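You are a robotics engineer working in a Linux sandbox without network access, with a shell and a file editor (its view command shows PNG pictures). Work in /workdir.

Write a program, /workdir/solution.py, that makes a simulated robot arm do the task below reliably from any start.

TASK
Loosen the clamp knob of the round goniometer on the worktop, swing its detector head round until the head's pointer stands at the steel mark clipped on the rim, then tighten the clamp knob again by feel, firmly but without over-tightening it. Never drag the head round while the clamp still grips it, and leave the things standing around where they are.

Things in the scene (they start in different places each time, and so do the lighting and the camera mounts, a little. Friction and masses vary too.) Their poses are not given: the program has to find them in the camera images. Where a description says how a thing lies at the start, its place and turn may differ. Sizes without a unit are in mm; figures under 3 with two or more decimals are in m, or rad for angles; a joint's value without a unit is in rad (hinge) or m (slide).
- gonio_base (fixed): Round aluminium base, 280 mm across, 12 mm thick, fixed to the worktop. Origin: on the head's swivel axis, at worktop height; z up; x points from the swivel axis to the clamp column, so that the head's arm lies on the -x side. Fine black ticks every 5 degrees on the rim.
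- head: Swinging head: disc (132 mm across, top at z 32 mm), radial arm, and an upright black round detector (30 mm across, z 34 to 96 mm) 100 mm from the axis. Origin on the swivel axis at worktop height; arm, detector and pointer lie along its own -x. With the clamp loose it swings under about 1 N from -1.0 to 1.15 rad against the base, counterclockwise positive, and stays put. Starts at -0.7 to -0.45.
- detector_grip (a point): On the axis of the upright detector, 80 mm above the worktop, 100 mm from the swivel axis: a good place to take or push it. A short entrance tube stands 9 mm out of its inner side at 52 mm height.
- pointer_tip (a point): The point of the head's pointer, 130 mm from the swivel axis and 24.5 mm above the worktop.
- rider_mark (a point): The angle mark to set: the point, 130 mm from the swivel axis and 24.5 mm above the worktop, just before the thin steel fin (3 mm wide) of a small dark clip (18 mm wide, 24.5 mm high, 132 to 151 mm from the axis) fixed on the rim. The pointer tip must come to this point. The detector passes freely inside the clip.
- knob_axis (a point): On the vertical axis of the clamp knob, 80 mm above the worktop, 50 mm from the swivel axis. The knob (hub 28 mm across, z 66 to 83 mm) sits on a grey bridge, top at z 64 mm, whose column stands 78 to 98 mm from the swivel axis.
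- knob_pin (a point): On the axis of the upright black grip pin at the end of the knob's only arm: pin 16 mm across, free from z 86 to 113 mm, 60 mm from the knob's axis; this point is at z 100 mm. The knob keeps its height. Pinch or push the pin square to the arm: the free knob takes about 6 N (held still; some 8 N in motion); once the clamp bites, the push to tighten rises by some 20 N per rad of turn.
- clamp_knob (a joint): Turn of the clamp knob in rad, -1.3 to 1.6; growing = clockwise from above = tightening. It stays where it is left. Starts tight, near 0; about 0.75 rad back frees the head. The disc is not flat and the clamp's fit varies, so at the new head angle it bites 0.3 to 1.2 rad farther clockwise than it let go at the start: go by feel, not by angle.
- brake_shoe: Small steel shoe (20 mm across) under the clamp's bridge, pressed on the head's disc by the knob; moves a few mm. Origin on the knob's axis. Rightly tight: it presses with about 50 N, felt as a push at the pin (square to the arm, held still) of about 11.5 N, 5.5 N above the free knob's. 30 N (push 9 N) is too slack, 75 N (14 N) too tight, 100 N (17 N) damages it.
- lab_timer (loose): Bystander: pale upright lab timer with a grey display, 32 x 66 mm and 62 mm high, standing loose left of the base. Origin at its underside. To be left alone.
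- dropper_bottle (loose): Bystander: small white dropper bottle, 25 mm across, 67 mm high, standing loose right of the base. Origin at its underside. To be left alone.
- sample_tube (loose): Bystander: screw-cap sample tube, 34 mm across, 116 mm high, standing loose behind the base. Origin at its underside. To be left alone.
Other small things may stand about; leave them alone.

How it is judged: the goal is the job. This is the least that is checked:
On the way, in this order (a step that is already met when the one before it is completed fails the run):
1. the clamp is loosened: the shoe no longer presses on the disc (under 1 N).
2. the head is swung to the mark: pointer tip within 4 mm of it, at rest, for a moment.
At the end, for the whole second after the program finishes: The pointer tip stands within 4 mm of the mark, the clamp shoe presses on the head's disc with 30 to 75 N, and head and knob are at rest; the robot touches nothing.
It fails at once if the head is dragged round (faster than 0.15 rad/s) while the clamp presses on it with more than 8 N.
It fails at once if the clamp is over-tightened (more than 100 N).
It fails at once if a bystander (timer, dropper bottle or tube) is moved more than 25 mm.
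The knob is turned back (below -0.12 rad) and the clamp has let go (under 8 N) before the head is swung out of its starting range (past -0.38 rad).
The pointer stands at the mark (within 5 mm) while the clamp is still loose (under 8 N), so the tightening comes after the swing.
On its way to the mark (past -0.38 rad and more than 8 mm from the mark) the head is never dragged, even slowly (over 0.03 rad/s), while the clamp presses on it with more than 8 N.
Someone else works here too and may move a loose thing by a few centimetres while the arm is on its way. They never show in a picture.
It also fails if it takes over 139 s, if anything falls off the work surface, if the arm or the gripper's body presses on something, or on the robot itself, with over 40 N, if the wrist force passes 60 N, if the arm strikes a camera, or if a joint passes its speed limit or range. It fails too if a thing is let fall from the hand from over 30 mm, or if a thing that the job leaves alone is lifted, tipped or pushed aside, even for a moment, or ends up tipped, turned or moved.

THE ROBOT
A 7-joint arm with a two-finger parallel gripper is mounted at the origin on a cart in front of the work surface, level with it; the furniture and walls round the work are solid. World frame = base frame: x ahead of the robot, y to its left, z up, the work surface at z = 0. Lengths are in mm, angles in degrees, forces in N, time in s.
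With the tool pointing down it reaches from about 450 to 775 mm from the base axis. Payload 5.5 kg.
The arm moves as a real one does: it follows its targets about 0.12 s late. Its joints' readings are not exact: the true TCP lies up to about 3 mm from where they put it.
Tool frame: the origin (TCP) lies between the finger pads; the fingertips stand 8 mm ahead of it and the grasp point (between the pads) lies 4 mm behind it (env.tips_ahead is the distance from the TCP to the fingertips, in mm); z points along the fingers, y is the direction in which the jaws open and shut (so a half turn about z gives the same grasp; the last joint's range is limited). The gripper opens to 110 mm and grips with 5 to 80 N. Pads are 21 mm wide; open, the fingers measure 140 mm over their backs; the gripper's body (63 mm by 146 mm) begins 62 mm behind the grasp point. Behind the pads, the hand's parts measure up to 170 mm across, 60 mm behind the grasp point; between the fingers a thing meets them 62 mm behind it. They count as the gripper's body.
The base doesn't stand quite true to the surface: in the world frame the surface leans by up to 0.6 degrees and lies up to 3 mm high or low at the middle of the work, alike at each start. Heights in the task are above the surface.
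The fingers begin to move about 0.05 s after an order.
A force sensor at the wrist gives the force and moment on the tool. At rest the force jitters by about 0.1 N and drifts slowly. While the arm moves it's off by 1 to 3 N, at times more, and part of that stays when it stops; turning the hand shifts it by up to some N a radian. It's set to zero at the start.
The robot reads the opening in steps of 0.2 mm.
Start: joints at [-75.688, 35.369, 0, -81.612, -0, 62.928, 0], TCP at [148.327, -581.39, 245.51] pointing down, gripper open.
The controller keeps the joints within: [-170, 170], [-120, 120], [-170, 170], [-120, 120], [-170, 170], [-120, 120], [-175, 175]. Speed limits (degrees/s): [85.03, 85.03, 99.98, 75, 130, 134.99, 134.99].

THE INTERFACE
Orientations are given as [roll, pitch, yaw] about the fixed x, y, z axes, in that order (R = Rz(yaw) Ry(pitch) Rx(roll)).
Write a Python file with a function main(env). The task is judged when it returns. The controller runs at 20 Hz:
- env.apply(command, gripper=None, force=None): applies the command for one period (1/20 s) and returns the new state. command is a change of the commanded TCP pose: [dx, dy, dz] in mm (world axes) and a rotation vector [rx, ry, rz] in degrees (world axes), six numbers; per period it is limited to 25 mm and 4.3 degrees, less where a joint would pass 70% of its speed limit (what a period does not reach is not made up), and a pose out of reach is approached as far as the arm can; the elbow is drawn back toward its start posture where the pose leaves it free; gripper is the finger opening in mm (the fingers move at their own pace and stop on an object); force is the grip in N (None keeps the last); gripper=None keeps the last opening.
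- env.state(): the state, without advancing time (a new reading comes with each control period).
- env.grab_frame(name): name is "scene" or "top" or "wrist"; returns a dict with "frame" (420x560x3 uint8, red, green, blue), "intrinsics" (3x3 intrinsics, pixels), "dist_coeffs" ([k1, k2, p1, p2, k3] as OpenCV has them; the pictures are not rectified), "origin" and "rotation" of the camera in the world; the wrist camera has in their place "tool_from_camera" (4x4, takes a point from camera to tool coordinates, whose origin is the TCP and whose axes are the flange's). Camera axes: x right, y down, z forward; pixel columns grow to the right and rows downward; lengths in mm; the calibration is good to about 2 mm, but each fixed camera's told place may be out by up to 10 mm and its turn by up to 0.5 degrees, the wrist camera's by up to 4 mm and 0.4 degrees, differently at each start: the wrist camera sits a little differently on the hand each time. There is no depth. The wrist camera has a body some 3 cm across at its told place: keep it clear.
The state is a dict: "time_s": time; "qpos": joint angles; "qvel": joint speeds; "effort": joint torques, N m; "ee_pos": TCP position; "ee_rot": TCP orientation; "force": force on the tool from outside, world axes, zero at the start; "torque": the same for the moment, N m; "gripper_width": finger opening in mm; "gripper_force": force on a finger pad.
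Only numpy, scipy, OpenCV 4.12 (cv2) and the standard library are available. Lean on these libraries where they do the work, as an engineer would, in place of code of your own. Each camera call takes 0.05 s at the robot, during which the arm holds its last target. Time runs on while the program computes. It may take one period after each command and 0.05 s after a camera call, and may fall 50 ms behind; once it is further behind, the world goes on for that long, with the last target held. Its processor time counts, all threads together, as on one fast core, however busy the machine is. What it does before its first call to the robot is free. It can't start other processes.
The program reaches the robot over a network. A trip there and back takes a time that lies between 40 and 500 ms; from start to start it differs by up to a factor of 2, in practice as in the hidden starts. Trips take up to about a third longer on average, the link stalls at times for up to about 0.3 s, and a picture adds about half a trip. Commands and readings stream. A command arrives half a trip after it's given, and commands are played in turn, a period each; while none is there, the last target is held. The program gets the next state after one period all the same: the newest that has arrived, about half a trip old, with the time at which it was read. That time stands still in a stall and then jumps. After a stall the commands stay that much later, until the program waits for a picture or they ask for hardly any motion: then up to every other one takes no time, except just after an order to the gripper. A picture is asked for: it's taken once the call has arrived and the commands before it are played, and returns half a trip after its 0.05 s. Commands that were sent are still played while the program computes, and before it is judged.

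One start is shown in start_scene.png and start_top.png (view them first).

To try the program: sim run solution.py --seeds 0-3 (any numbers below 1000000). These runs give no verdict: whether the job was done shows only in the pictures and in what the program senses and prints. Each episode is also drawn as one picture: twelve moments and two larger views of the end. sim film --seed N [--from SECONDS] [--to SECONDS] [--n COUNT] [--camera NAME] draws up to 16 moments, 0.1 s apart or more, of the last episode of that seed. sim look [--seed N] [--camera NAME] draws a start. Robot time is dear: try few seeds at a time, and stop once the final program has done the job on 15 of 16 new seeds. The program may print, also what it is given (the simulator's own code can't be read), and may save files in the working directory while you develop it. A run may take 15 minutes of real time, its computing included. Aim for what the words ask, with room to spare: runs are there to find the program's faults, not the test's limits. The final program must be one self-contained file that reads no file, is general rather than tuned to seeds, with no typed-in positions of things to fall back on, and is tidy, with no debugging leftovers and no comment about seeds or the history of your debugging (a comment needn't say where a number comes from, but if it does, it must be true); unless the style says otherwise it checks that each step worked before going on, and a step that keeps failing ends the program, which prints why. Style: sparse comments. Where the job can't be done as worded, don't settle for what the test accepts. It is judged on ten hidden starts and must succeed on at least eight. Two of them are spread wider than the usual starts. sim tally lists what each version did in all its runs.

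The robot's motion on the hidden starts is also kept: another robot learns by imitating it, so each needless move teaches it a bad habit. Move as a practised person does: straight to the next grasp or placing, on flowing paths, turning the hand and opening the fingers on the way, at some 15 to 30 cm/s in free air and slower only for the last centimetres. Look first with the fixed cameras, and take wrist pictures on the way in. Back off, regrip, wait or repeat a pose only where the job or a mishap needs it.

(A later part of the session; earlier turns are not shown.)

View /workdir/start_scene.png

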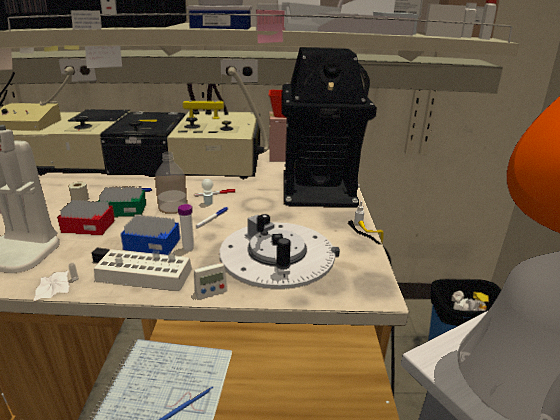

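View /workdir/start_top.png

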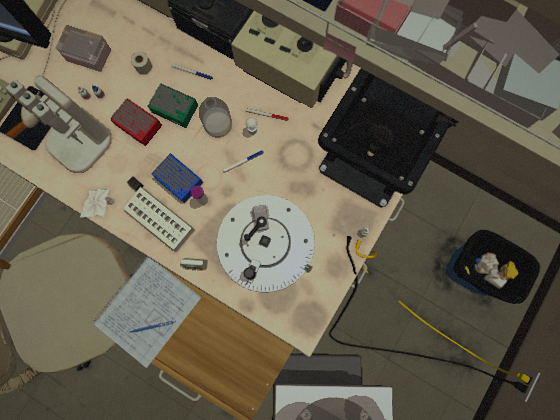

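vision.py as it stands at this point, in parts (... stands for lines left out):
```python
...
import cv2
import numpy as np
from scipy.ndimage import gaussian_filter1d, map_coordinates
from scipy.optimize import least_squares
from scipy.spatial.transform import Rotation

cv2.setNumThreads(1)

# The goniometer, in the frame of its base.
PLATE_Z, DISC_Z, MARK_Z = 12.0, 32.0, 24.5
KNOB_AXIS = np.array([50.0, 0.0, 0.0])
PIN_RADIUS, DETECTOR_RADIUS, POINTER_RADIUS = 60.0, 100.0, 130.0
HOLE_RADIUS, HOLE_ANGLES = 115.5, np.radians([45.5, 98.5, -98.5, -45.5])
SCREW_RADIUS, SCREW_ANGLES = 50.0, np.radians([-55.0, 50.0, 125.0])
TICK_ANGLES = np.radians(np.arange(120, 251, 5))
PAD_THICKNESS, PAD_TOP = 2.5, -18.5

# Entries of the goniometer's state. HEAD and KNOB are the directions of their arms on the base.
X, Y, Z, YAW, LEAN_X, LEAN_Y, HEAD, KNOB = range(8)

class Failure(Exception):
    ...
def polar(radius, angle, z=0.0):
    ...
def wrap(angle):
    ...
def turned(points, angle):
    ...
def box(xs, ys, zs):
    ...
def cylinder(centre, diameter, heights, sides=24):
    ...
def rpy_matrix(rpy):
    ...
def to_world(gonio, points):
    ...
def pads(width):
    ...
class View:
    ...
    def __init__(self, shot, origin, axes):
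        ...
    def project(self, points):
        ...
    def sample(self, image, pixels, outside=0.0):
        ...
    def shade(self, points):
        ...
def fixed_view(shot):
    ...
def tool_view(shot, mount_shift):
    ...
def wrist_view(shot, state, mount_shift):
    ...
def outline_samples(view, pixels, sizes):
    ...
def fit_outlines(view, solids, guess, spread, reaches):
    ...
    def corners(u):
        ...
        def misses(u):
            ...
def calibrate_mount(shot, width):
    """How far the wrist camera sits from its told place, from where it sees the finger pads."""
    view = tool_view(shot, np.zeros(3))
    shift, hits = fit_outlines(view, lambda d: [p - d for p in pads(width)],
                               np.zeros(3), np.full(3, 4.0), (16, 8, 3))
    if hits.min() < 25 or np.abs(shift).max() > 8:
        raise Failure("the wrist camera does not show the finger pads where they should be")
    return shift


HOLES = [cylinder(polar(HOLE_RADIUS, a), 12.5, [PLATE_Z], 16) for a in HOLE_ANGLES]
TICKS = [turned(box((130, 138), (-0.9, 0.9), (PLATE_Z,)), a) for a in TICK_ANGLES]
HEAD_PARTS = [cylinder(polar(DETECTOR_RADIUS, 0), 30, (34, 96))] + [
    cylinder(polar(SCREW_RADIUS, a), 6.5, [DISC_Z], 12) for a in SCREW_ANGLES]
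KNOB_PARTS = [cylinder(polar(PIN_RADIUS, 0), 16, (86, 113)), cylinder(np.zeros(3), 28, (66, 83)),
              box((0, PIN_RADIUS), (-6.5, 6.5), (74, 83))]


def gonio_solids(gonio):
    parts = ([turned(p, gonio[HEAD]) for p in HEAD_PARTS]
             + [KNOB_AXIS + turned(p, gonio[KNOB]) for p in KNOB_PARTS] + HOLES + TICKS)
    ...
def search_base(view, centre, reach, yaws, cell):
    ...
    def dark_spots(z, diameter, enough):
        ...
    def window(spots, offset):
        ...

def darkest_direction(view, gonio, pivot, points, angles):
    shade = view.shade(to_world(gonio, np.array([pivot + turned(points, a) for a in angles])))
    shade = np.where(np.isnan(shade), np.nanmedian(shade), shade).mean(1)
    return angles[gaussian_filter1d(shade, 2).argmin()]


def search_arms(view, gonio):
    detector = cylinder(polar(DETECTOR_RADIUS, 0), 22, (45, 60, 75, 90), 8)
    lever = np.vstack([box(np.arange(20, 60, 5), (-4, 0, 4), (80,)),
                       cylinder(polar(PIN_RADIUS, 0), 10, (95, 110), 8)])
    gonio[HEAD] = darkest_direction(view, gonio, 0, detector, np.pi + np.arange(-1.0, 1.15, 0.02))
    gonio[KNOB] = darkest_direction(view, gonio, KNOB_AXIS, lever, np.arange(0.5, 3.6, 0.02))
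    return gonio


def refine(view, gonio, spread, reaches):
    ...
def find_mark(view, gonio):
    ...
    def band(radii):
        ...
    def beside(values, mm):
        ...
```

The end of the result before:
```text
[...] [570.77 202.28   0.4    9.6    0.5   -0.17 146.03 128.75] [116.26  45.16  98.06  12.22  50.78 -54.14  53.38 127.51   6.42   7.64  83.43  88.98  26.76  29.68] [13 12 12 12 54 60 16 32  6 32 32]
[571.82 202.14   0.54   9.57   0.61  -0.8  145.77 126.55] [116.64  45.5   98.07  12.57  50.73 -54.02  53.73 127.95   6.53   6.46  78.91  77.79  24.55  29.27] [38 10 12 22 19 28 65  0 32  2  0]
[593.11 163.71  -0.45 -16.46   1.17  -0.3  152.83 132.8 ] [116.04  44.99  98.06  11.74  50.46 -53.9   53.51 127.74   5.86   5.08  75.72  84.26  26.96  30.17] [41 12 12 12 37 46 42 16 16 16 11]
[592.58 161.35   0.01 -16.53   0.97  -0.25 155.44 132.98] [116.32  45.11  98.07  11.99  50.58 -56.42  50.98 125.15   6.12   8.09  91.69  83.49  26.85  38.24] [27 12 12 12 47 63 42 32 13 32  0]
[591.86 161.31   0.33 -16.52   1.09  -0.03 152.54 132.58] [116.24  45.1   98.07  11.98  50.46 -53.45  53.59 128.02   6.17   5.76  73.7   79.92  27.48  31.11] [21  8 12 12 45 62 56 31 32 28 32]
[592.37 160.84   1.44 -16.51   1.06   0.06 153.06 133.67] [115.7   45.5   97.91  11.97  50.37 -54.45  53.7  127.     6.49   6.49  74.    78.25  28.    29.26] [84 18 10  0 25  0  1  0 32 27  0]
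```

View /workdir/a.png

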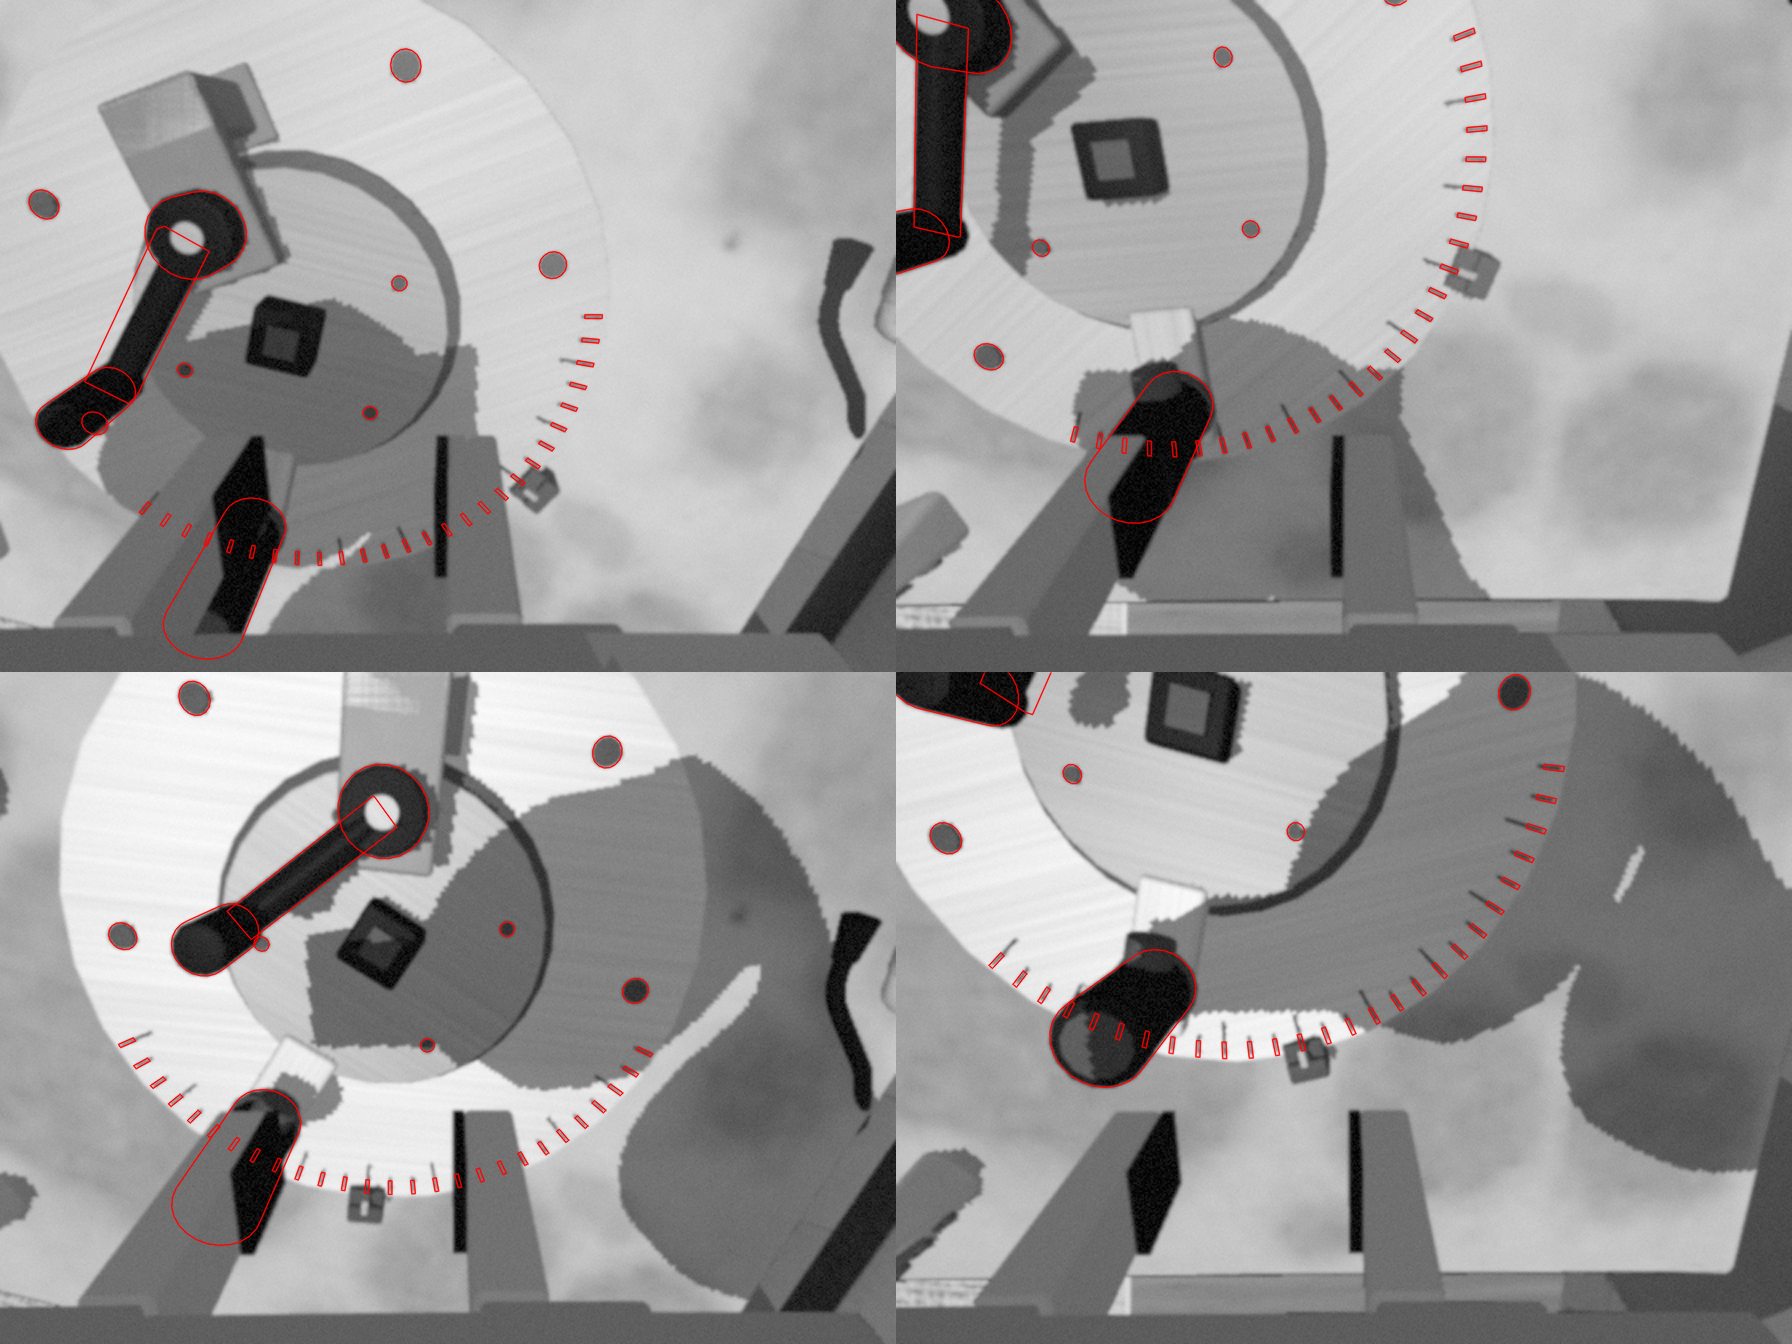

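```bash
cd /workdir; python3 - <<'E'
s=open('vision.py').read()
s=s.replace("115.5, np.radians([45.5, 98.5, -98.5, -45.5])","116.0, np.radians([45, 98, -98, -45])")
s=s.replace("np.radians([-55.0, 50.0, 125.0])","np.radians([-53.1, 53.1, 126.9])")
s=s.replace("PLATE_Z, DISC_Z, MARK_Z = 12.0, 32.0, 24.5","PLATE_Z, SCREW_Z, MARK_Z = 12.0, 33.0, 24.5").replace("6.5, [DISC_Z]","6.2, [SCREW_Z]").replace("12.5, [PLATE_Z]","12, [PLATE_Z]")
s=s.replace("box((0, PIN_RADIUS), (-6.5, 6.5), (74, 83))]","cylinder(np.array([77.0, 0, 0]), 12, (0, PIN_RADIUS), 12)[:, ::-1]]")
s=s.replace("def search_arms(view, gonio):","def search_arms(view, gonio, heads, knobs):").replace("np.pi + np.arange(-1.0, 1.15, 0.02))","heads)").replace("np.arange(0.5, 3.6, 0.02))","knobs)")
open('vision.py','w').write(s)
E
cat > motion.py <<'E'


class Arm:
    """Streams hand poses to the robot and keeps the newest state."""

    def __init__(self, env):
        self.env, self.state = env, env.state()
        self.target = self.pose()

    def pose(self):
        return np.r_[self.state["ee_pos"], np.radians(self.state["ee_rot"][2]) % (2 * np.pi)]

    def step(self, target, opening=None, grip=None):
        change = target - self.target
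        self.target = target
        self.state = self.env.apply([*change[:3], 0, 0, np.degrees(change[3])], gripper=opening, force=grip)

    def hold(self, seconds, opening=None, grip=None):
        for _ in range(round(seconds / PERIOD)):
            self.step(self.target, opening, grip)

    def follow(self, path, speed, landing=0.0, opening=None):
        """Run along a dense path from rest to rest, slowly over its last `landing` mm."""
        gaps = np.linalg.norm(np.diff(path, axis=0) * [1, 1, 1, speed / TURN_RATE], axis=1) + 1e-9
        along = np.r_[0, np.cumsum(gaps)]
        left = along[-1] - along
        limit = np.sqrt(2 * ACCELERATION * np.minimum(along, left))
        limit = np.minimum(limit, np.sqrt(LANDING_SPEED ** 2 + 2 * ACCELERATION * np.maximum(left - landing, 0))
                           if landing else speed)
        limit = np.minimum(limit, speed)
        times = np.r_[0, np.cumsum(2 * gaps / (limit[1:] + limit[:-1]))]
        ticks = np.interp(np.arange(-2, times[-1] / PERIOD + 5) * PERIOD, times, along)
        for s in np.convolve(ticks, np.ones(4) / 4, "valid"):
            self.step(np.array([np.interp(s, along, p) for p in path.T]), opening)

    def picture(self, mount_shift):
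        self.hold(0.15)
        shot = self.env.grab_frame("wrist")
        self.state = self.env.state()
        return wrist_view(shot, self.state, mount_shift)


PERIOD = 0.05
ACCELERATION, TURN_RATE, LANDING_SPEED = 600.0, 1.2, 70.0
PIN_Z, DETECTOR_Z, LOOK_Z = 102.0, 83.0, 240.0

def bezier(*controls):
    u = np.linspace(0, 1, 300)[:, None, None]
    points = np.array(controls, float)[None]
    while points.shape[1] > 1:
        points = (1 - u) * points[:, :-1] + u * points[:, 1:]
    return points[:, 0]

def up(pose, h): return pose + [0, 0, h, 0]

def pin_pose(gonio, angle):
    return np.r_[to_world(gonio, KNOB_AXIS + polar(PIN_RADIUS, angle, PIN_Z)), gonio[YAW] + angle]

def detector_pose(gonio, angle):
    return np.r_[to_world(gonio, polar(DETECTOR_RADIUS, angle, DETECTOR_Z)), gonio[YAW] + angle]

def arc(pose_at, gonio, a, b):
    return np.array([pose_at(gonio, t) for t in np.linspace(a, b, 60)])

def hop(a, b):
    return bezier(a, up(a, 150-a[2]), up(a, 150-a[2]), up(b, 150-b[2]), up(b, 150-b[2]), b)
E
cat > exp.py <<'E'
import pickle
def main(env):
    L=[]; out={'log':L,'w':[],'ev':[]}
    ap,gf=env.apply,env.grab_frame
    class E:
        state=staticmethod(env.state)
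        def apply(s,*a,**k):
            st=ap(*a,**k); L.append((arm.target.copy(),st)); return st
        def grab_frame(s,n):
            f=gf(n); out['w'].append((n,f,env.state())); return f
    e=E(); arm=Arm(e)
    def ev(n): out['ev'].append((n,len(L)))
    top=fixed_view(e.grab_frame('top')); m=calibrate_mount(e.grab_frame('wrist'),arm.state['gripper_width'])
    g,sc=search_base(top,(600,100),330,np.radians(np.arange(-180,180,2)),3); g=search_arms(top,g,np.pi+np.arange(-1,0,.02),np.arange(1.5,3,.02))
    look=up(pin_pose(g,g[KNOB]),LOOK_Z-PIN_Z); look[:3]+=polar(35,look[3])
    a=arm.target; mid=(a+look)/2; mid[:2]*=620/np.hypot(*mid[:2]); mid[2]+=30
    arm.follow(bezier(a,mid,look),290,opening=44)
    v=arm.picture(m)
    g1,sc=search_base(v,g,35,g[YAW]+np.radians(np.arange(-8,8.1,1)),1.5); d=np.arange(-.15,.15,.01)
    g1=search_arms(v,g1,g[HEAD]+d,g[KNOB]+d)
    g,h=refine(v,g1,np.array([5,5,4,.05,.01,.01,.1,.1]),(6,3,2)); mark=find_mark(v,g); print(m,g,h,mark)
    out['g']=g.copy()
    p=pin_pose(g,g[KNOB]); ev('down')
    arm.follow(bezier(arm.target,up(p,70),up(p,40),p),200,landing=20); arm.hold(.5); ev('close')
    arm.hold(1,*GRIP); ev('loosen')
    arm.follow(arc(pin_pose,g,g[KNOB],g[KNOB]+.8),40); ev('hold'); arm.hold(1); ev('open'); arm.hold(.3,54); ev('hop')
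    arm.follow(hop(arm.target,detector_pose(g,g[HEAD])),200,landing=20); ev('close'); arm.hold(.8,0,8); ev('swing')
    arm.follow(arc(detector_pose,g,g[HEAD],mark),80); ev('pic')
    v=arm.picture(m); g2=g.copy(); g2[HEAD]=mark; g2[KNOB]+=.8
    g2,h=refine(v,g2,np.array([2,2,2,.01,.005,.005,.05,.05]),(6,3,2)); print(g2,h,(g2[HEAD]-mark)*130)
    ev('open'); arm.hold(.3,54); ev('hop')
    k=g[KNOB]+.8
    arm.follow(hop(arm.target,pin_pose(g,k)),200,landing=20); arm.hold(.7); ev('close'); arm.hold(1,*GRIP); ev('tighten')
    def push():
        return float(np.dot(arm.state['force'],polar(1,arm.pose()[3]+np.pi/2)))
    F=[]
    while k>g[KNOB]-1.4:
        k-=.2*PERIOD; arm.step(pin_pose(g,k)); F.append(push())
        if len(F) in (45,): ev('pause'); arm.hold(1.5); ev('go')
        if len(F)>40 and np.mean(F[-3:])>np.median(F[20:40])+3.5: break
    ev('hold'); arm.hold(2.5); ev('open'); arm.hold(1.5,44); v=arm.picture(m)
    arm.follow(bezier(arm.target,up(arm.target,60)),150)
    pickle.dump(out,open('d/e%s_%d.pkl'%(TAG,top.origin[0]*100),'wb'))
E
cat > plot.py <<'E'
import numpy as np,cv2,pickle,sys
def panel(series,W=1700,H=330,ev=(),yl=(-16,16),title='',xl=None,xs=1):
    im=np.full((H,W,3),255,'u1'); xl=xl or (min(s[0].min() for s in series),max(s[0].max() for s in series))
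    fx=lambda x:(x-xl[0])/(xl[1]-xl[0])*(W-40)+35; fy=lambda y:H-(y-yl[0])/(yl[1]-yl[0])*H
    for y in range(yl[0],yl[1],2): cv2.line(im,(30,int(fy(y))),(W,int(fy(y))),(225,)*3 if y else (120,)*3); cv2.putText(im,str(y),(0,int(fy(y))+4),0,.35,(0,0,0))
    for x in np.arange(np.ceil(xl[0]/xs)*xs,xl[1],xs): cv2.line(im,(int(fx(x)),0),(int(fx(x)),H),(235,)*3); cv2.putText(im,'%g'%round(x,2),(int(fx(x)),H-3),0,.35,(0,0,0))
    for n,x in ev: cv2.putText(im,n,(int(fx(x)),28),0,.4,(0,0,0))
    for x,y,c in series: cv2.polylines(im,[np.c_[fx(x),fy(y)].astype('i4')],False,c,1,cv2.LINE_AA)
    cv2.putText(im,title,(40,12),0,.45,(0,0,0)); return im
def load(p):
    o=pickle.load(open(p,'rb')); L=o['log']; S=[s for _,s in L]
    a=lambda k:np.array([s[k] for s in S]); yaw=np.radians(a('ee_rot')[:,2])%(2*np.pi); F=a('force')
    return o,a,yaw,-F[:,0]*np.sin(yaw)+F[:,1]*np.cos(yaw),F[:,0]*np.cos(yaw)+F[:,1]*np.sin(yaw)
if __name__=='__main__':
  ims=[]
  for p in sys.argv[1:]:
    o,a,yaw,ft,fr=load(p); t=a('time_s'); 
    ims.append(panel([(t,ft,(0,0,255)),(t,fr,(0,160,0)),(t,a('force')[:,2],(255,0,0)),(t,a('gripper_force')/2,(0,180,220)),(t,a('gripper_width')/4,(200,0,200)),(t,a('torque')[:,2]*1000/60,(130,130,130)),(t,(yaw-2.5)*10,(0,0,0))],H=1300//max(len(sys.argv)-1,2),ev=[(n,t[min(i,len(t)-1)]) for n,i in o['ev']],title=p+' red tang, green rad, blue z, yellow pad/2, magenta w/4, grey Mz/60, black yaw'))
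  cv2.imwrite('a.png',np.vstack(ims))
E
(cat vision.py motion.py exp.py; echo "GRIP=(0,20);TAG='p'") > x.py; sim run x.py --seeds 0-1; python3 plot.py d/ep_*
```

View /workdir/a.png

```text
seed 0: ran (36.72 s, 0.26 s of it while the program computed)
  peaks (forces smoothed over 0.04 s; joint_speed as a share of its limit): {'wrist_N': 25.36, 'joint_speed': 0.42}
  printed:
    [-2.19755605  1.88428048  0.97562003] [ 5.92844068e+02  1.61683063e+02 -4.09451423e-01 -2.88300898e-01
      1.35635431e-02 -1.39445071e-03  2.66598336e+00  2.32191420e+00] {'head': np.int64(88), 'knob': np.int64(116), 'base': np.int64(150)} 3.1433784384755876
    [ 5.92333559e+02  1.60177782e+02  8.30027179e-01 -2.89958558e-01
      1.70395383e-02 -8.67741639e-03  3.12920967e+00  3.08591025e+00] {'head': np.int64(58), 'knob': np.int64(81), 'base': np.int64(213)} -1.841940224715195
seed 1: ran (39.3 s, 0.27 s of it while the program computed)
  peaks (forces smoothed over 0.04 s; joint_speed as a share of its limit): {'wrist_N': 16.11, 'joint_speed': 0.38}
  printed:
    [-1.62932846 -2.04942322  0.22993539] [ 5.70834053e+02  2.02266357e+02 -3.66011701e-01  1.67778134e-01
      1.29704838e-02 -2.83569596e-03  2.53995807e+00  2.24184298e+00] {'head': np.int64(84), 'knob': np.int64(117), 'base': np.int64(136)} 3.6825352706269903
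    [ 5.71709458e+02  2.00522501e+02  1.53885506e+00  1.64438715e-01
      5.98070571e-03 -4.89485987e-03  3.67483512e+00  3.02167874e+00] {'head': np.int64(57), 'knob': np.int64(60), 'base': np.int64(140)} -1.001019709913562
seed 0 drawn, picture: /workdir/pics/film_16_0.png
seed 1 drawn, picture: /workdir/pics/film_16_1.png
2 run
```

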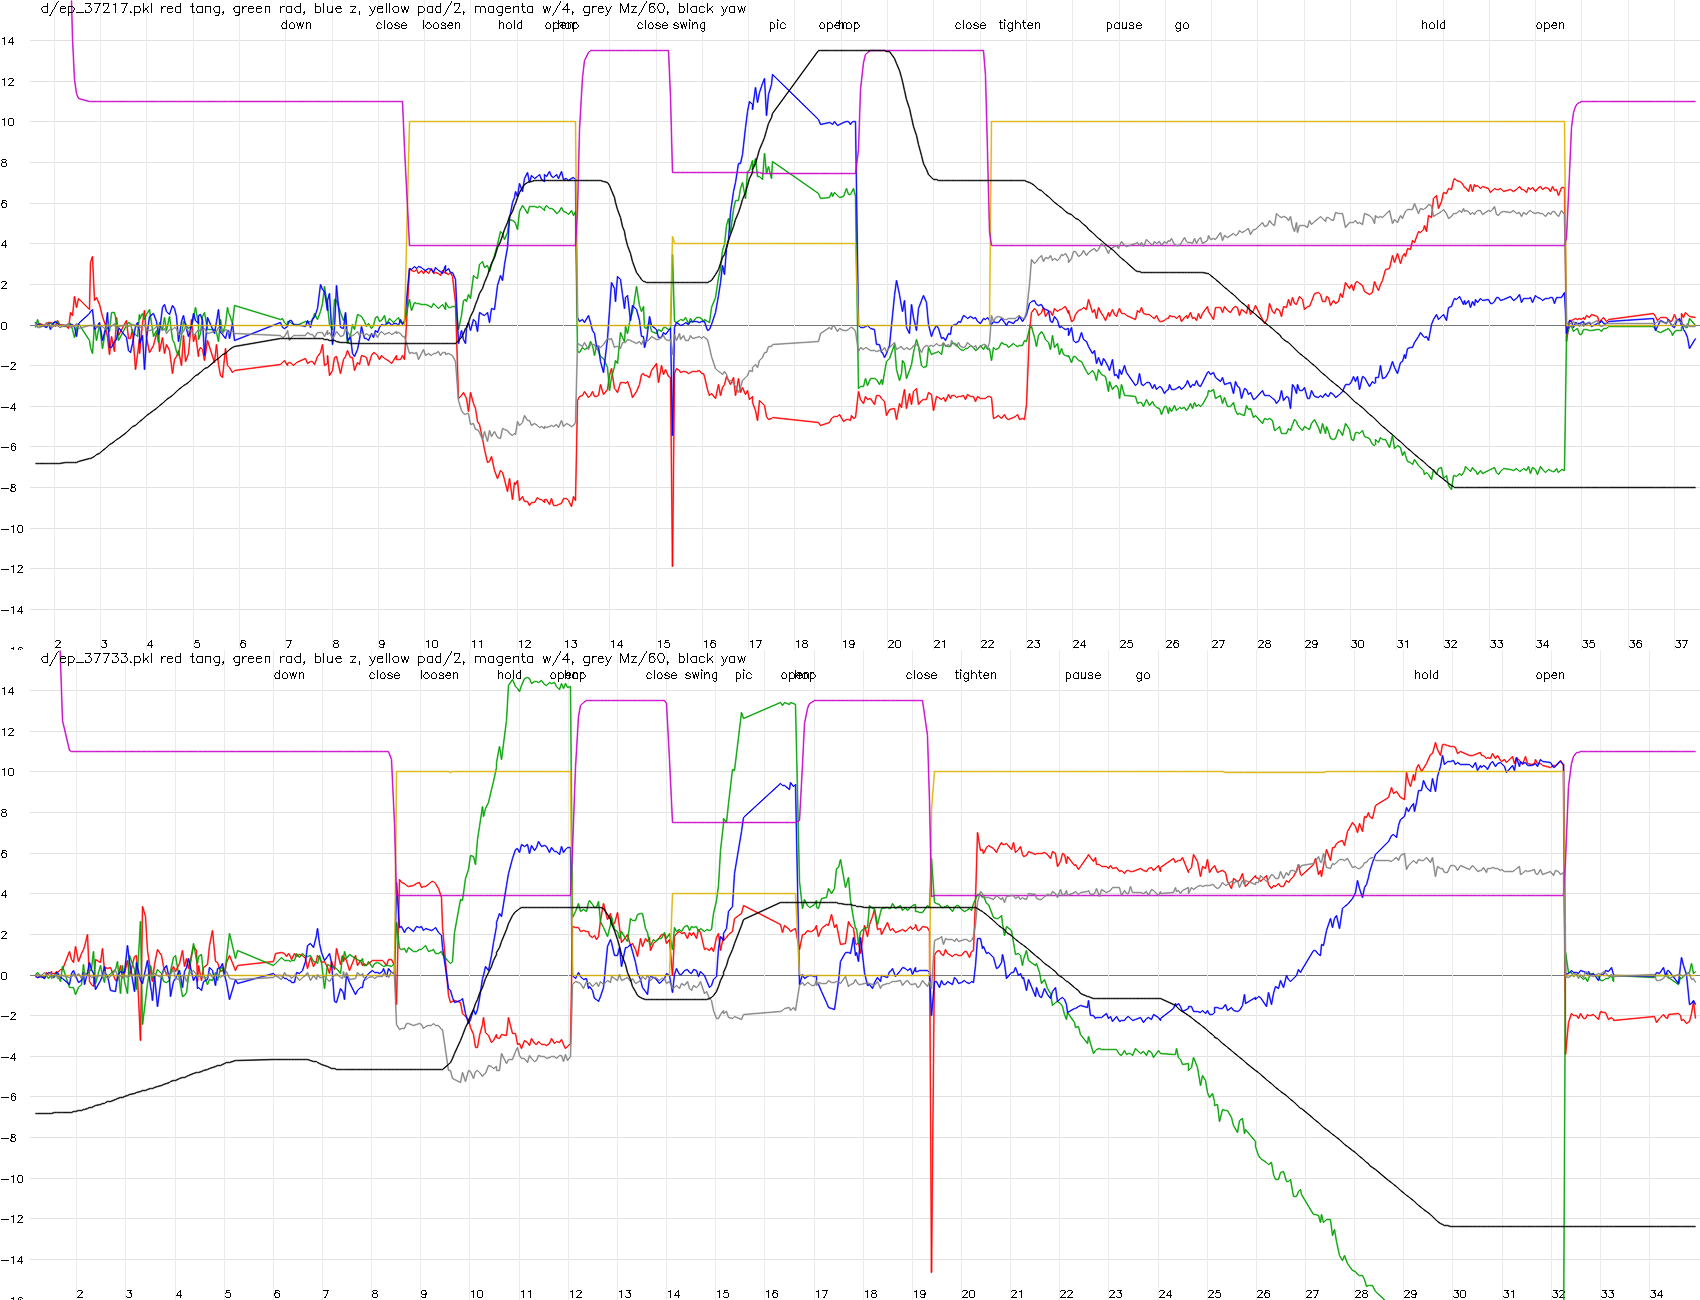

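```bash
cd /workdir; (cat vision.py motion.py; sed 's/arm.hold(.8,0,8)/arm.hold(.5,33,40)/; s/g\[HEAD\],mark),80/g[HEAD],mark+.015),80/' exp.py; echo "GRIP=(20,50);TAG='c'") > x.py; sim run x.py --seeds 0-2; python3 plot.py d/ec_*
```

View /workdir/a.png

```text
seed 0: ran (37.18 s, 0.26 s of it while the program computed)
  peaks (forces smoothed over 0.04 s; joint_speed as a share of its limit): {'wrist_N': 26.31, 'joint_speed': 0.43}
  printed:
    [-2.19755605  1.88428048  0.97562003] [ 5.92844068e+02  1.61683063e+02 -4.09451423e-01 -2.88300898e-01
      1.35635431e-02 -1.39445071e-03  2.66598336e+00  2.32191420e+00] {'head': np.int64(88), 'knob': np.int64(116), 'base': np.int64(150)} 3.1433784384755876
    [ 5.92248174e+02  1.60229021e+02  9.04298541e-01 -2.89426011e-01
      1.43078375e-02 -6.78168894e-03  3.13069939e+00  3.04955037e+00] {'head': np.int64(59), 'knob': np.int64(76), 'base': np.int64(213)} -1.648276636340098
seed 1: ran (39.18 s, 0.26 s of it while the program computed)
  peaks (forces smoothed over 0.04 s; joint_speed as a share of its limit): {'wrist_N': 14.58, 'joint_speed': 0.38}
  printed:
    [-1.62932846 -2.04942322  0.22993539] [ 5.70834053e+02  2.02266357e+02 -3.66011701e-01  1.67778134e-01
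      1.29704838e-02 -2.83569596e-03  2.53995807e+00  2.24184298e+00] {'head': np.int64(84), 'knob': np.int64(117), 'base': np.int64(136)} 3.6825352706269903
    [ 5.71651903e+02  2.00380864e+02  8.94374402e-01  1.63398942e-01
      1.00637169e-02 -1.29088021e-03  3.67330073e+00  2.98229903e+00] {'head': np.int64(55), 'knob': np.int64(55), 'base': np.int64(146)} -1.200490519628854
seed 2: ran (34.98 s, 0.26 s of it while the program computed)
  peaks (forces smoothed over 0.04 s; joint_speed as a share of its limit): {'wrist_N': 18.15, 'joint_speed': 0.43}
  printed:
    [-2.84575465  1.16089768 -1.12933172] [ 5.71230265e+02  1.29524986e+02 -6.07290744e-01 -2.77256740e-01
      6.33201748e-03  2.99265095e-03  2.56617313e+00  2.25775895e+00] {'head': np.int64(84), 'knob': np.int64(117), 'base': np.int64(157)} 3.290221430835897
    [ 5.72661447e+02  1.28134504e+02  8.11363807e-01 -2.77769643e-01
      4.05792524e-03 -5.87879528e-03  3.27686612e+00  3.01035778e+00] {'head': np.int64(62), 'knob': np.int64(71), 'base': np.int64(192)} -1.7361906160370388
seed 0 drawn, picture: /workdir/pics/film_19_0.png
seed 1 drawn, picture: /workdir/pics/film_19_1.png
seed 2 drawn, picture: /workdir/pics/film_19_2.png
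3 run
```

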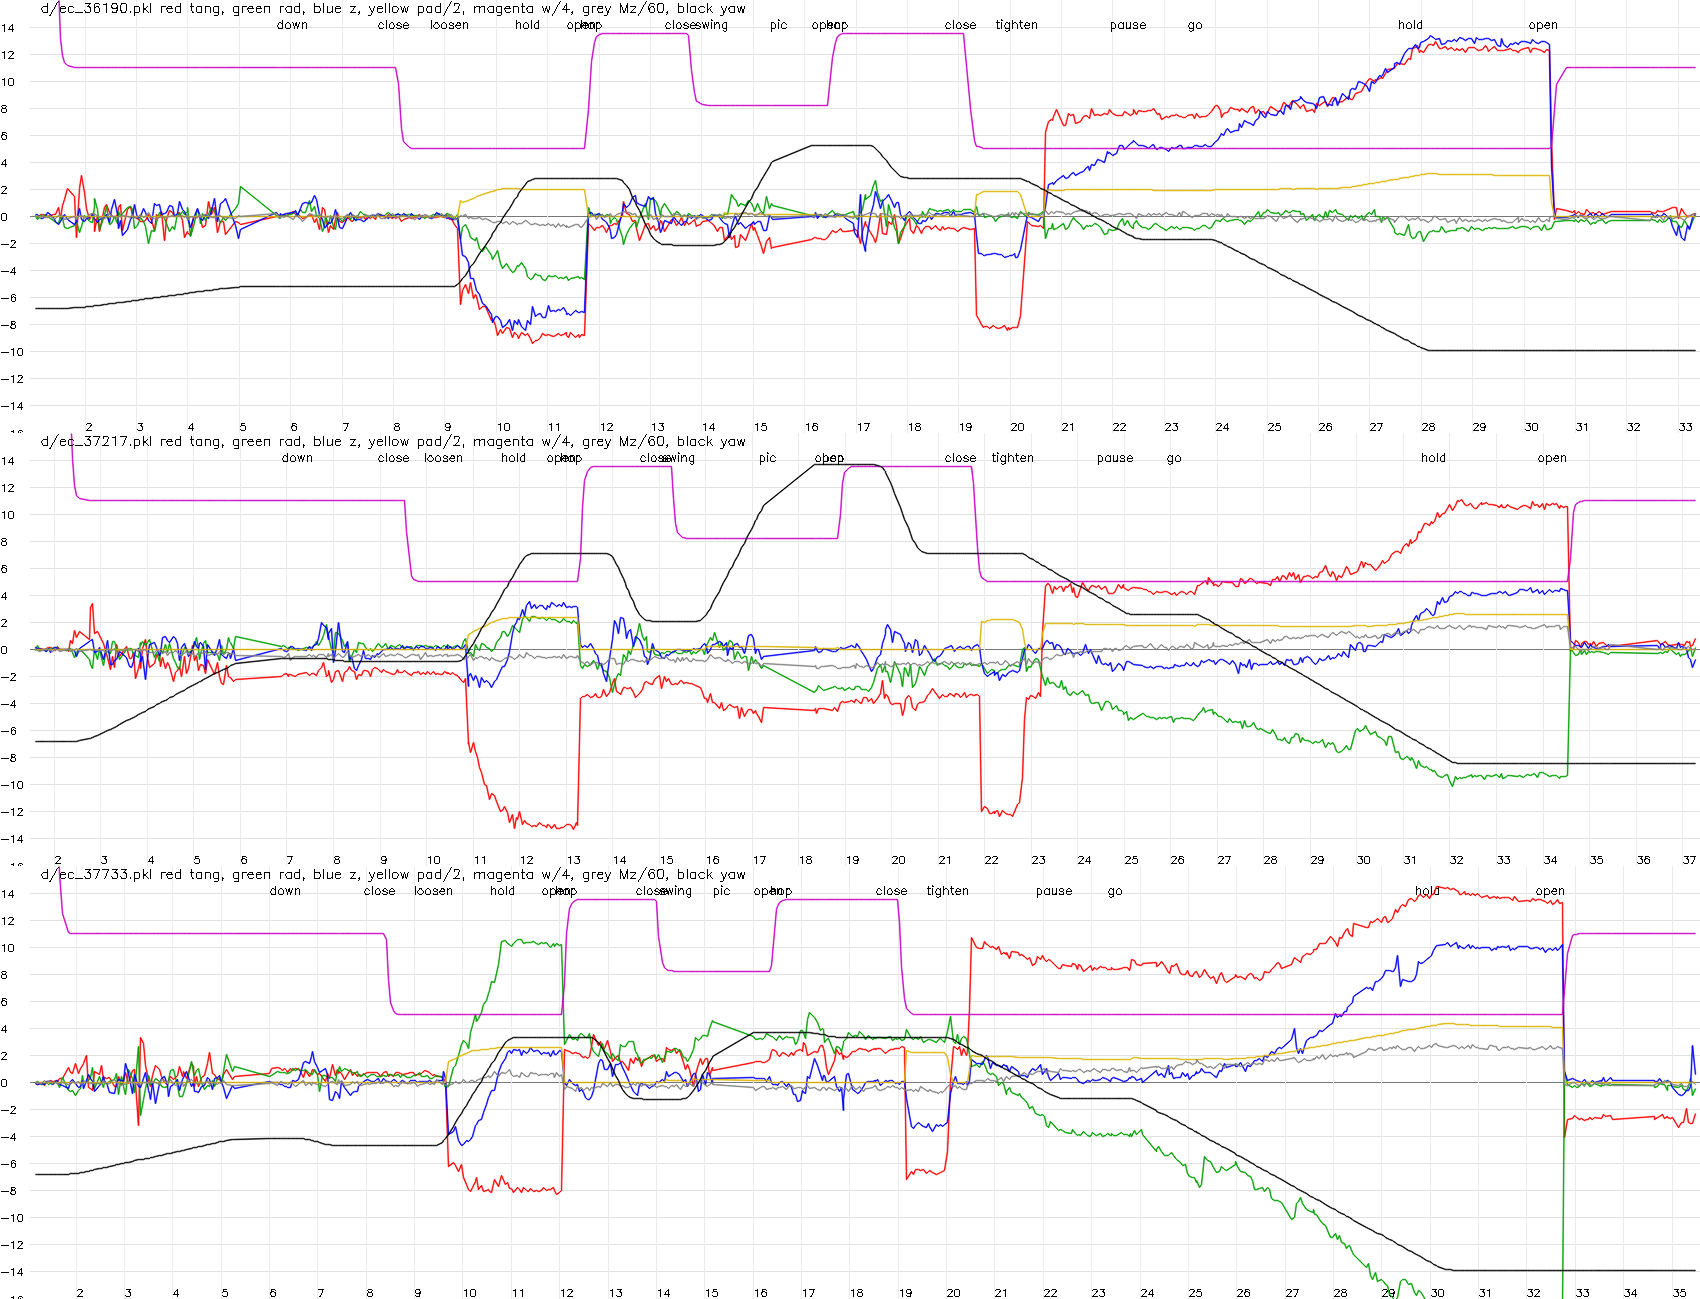

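```bash
cd /workdir; cat > p2.py <<'E'
from plot import *
ims=[]
for p in sys.argv[1:]:
    o,a,yaw,ft,fr=load(p); g=o['g']; k=-(yaw-g[3]-g[7]); pad=a('gripper_force')*2; ev=o['ev']
    i0=[i for n,i in ev if n=='loosen'][0]; i1=[i for n,i in ev if n=='tighten'][0]; i2=[i for n,i in ev if n=='open'][-1]+8
    S=[]
    for sl,sg in((slice(i0,i0+55),-1),(slice(i1+8,i2),1)):
        S+=[(k[sl],pad[sl],(0,0,255) if sg>0 else (255,0,0)),(k[sl],pad[sl]+sg*fr[sl]*8/60,(0,160,0))]
    ims.append(panel(S,H=430,yl=(2,18),xs=.1,xl=(-.9,1.5),title=p))
    print(pad[i2-62:i2:3].round(2)); print((a('gripper_width')[i2-62:i2:6]), (a('ee_pos')[i2-3]-o['log'][i2-3][0][:3]).round(2))
cv2.imwrite('a.png',np.vstack(ims))
E
python3 p2.py d/ec_*
```

View /workdir/a.png

View /workdir/pics/film_19_1.png

```text
[10.47 10.87 11.39 11.85 12.21 12.6  12.62 12.33 12.32 12.31 12.3  12.29
 12.28 12.27 12.08 12.14 12.15 12.15 12.16 12.16 12.16]
[20.086 20.086 20.086 20.086 20.086 20.086 20.086 20.086 20.086 20.086
 20.086] [-0.64  0.14  0.15]
[ 8.2   8.55  8.99  9.31  9.71 10.15 10.56 10.59 10.29 10.3  10.29 10.28
 10.27 10.26 10.25 10.25 10.23 10.23 10.22 10.22 10.22]
[20.086 20.086 20.086 20.086 20.086 20.086 20.086 20.086 20.086 20.086
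 20.086] [-0.61 -0.8  -0.23]
[15.27 15.65 16.03 16.47 16.83 17.02 17.45 17.27 17.09 17.01 16.92 16.85
 16.76 16.71 16.64 16.6  16.57 16.51 16.48 16.44 16.41]
[20.086 20.086 20.086 20.086 20.086 20.086 20.086 20.086 20.086 20.086
 20.086] [-1.43 -0.5  -0.31]
```

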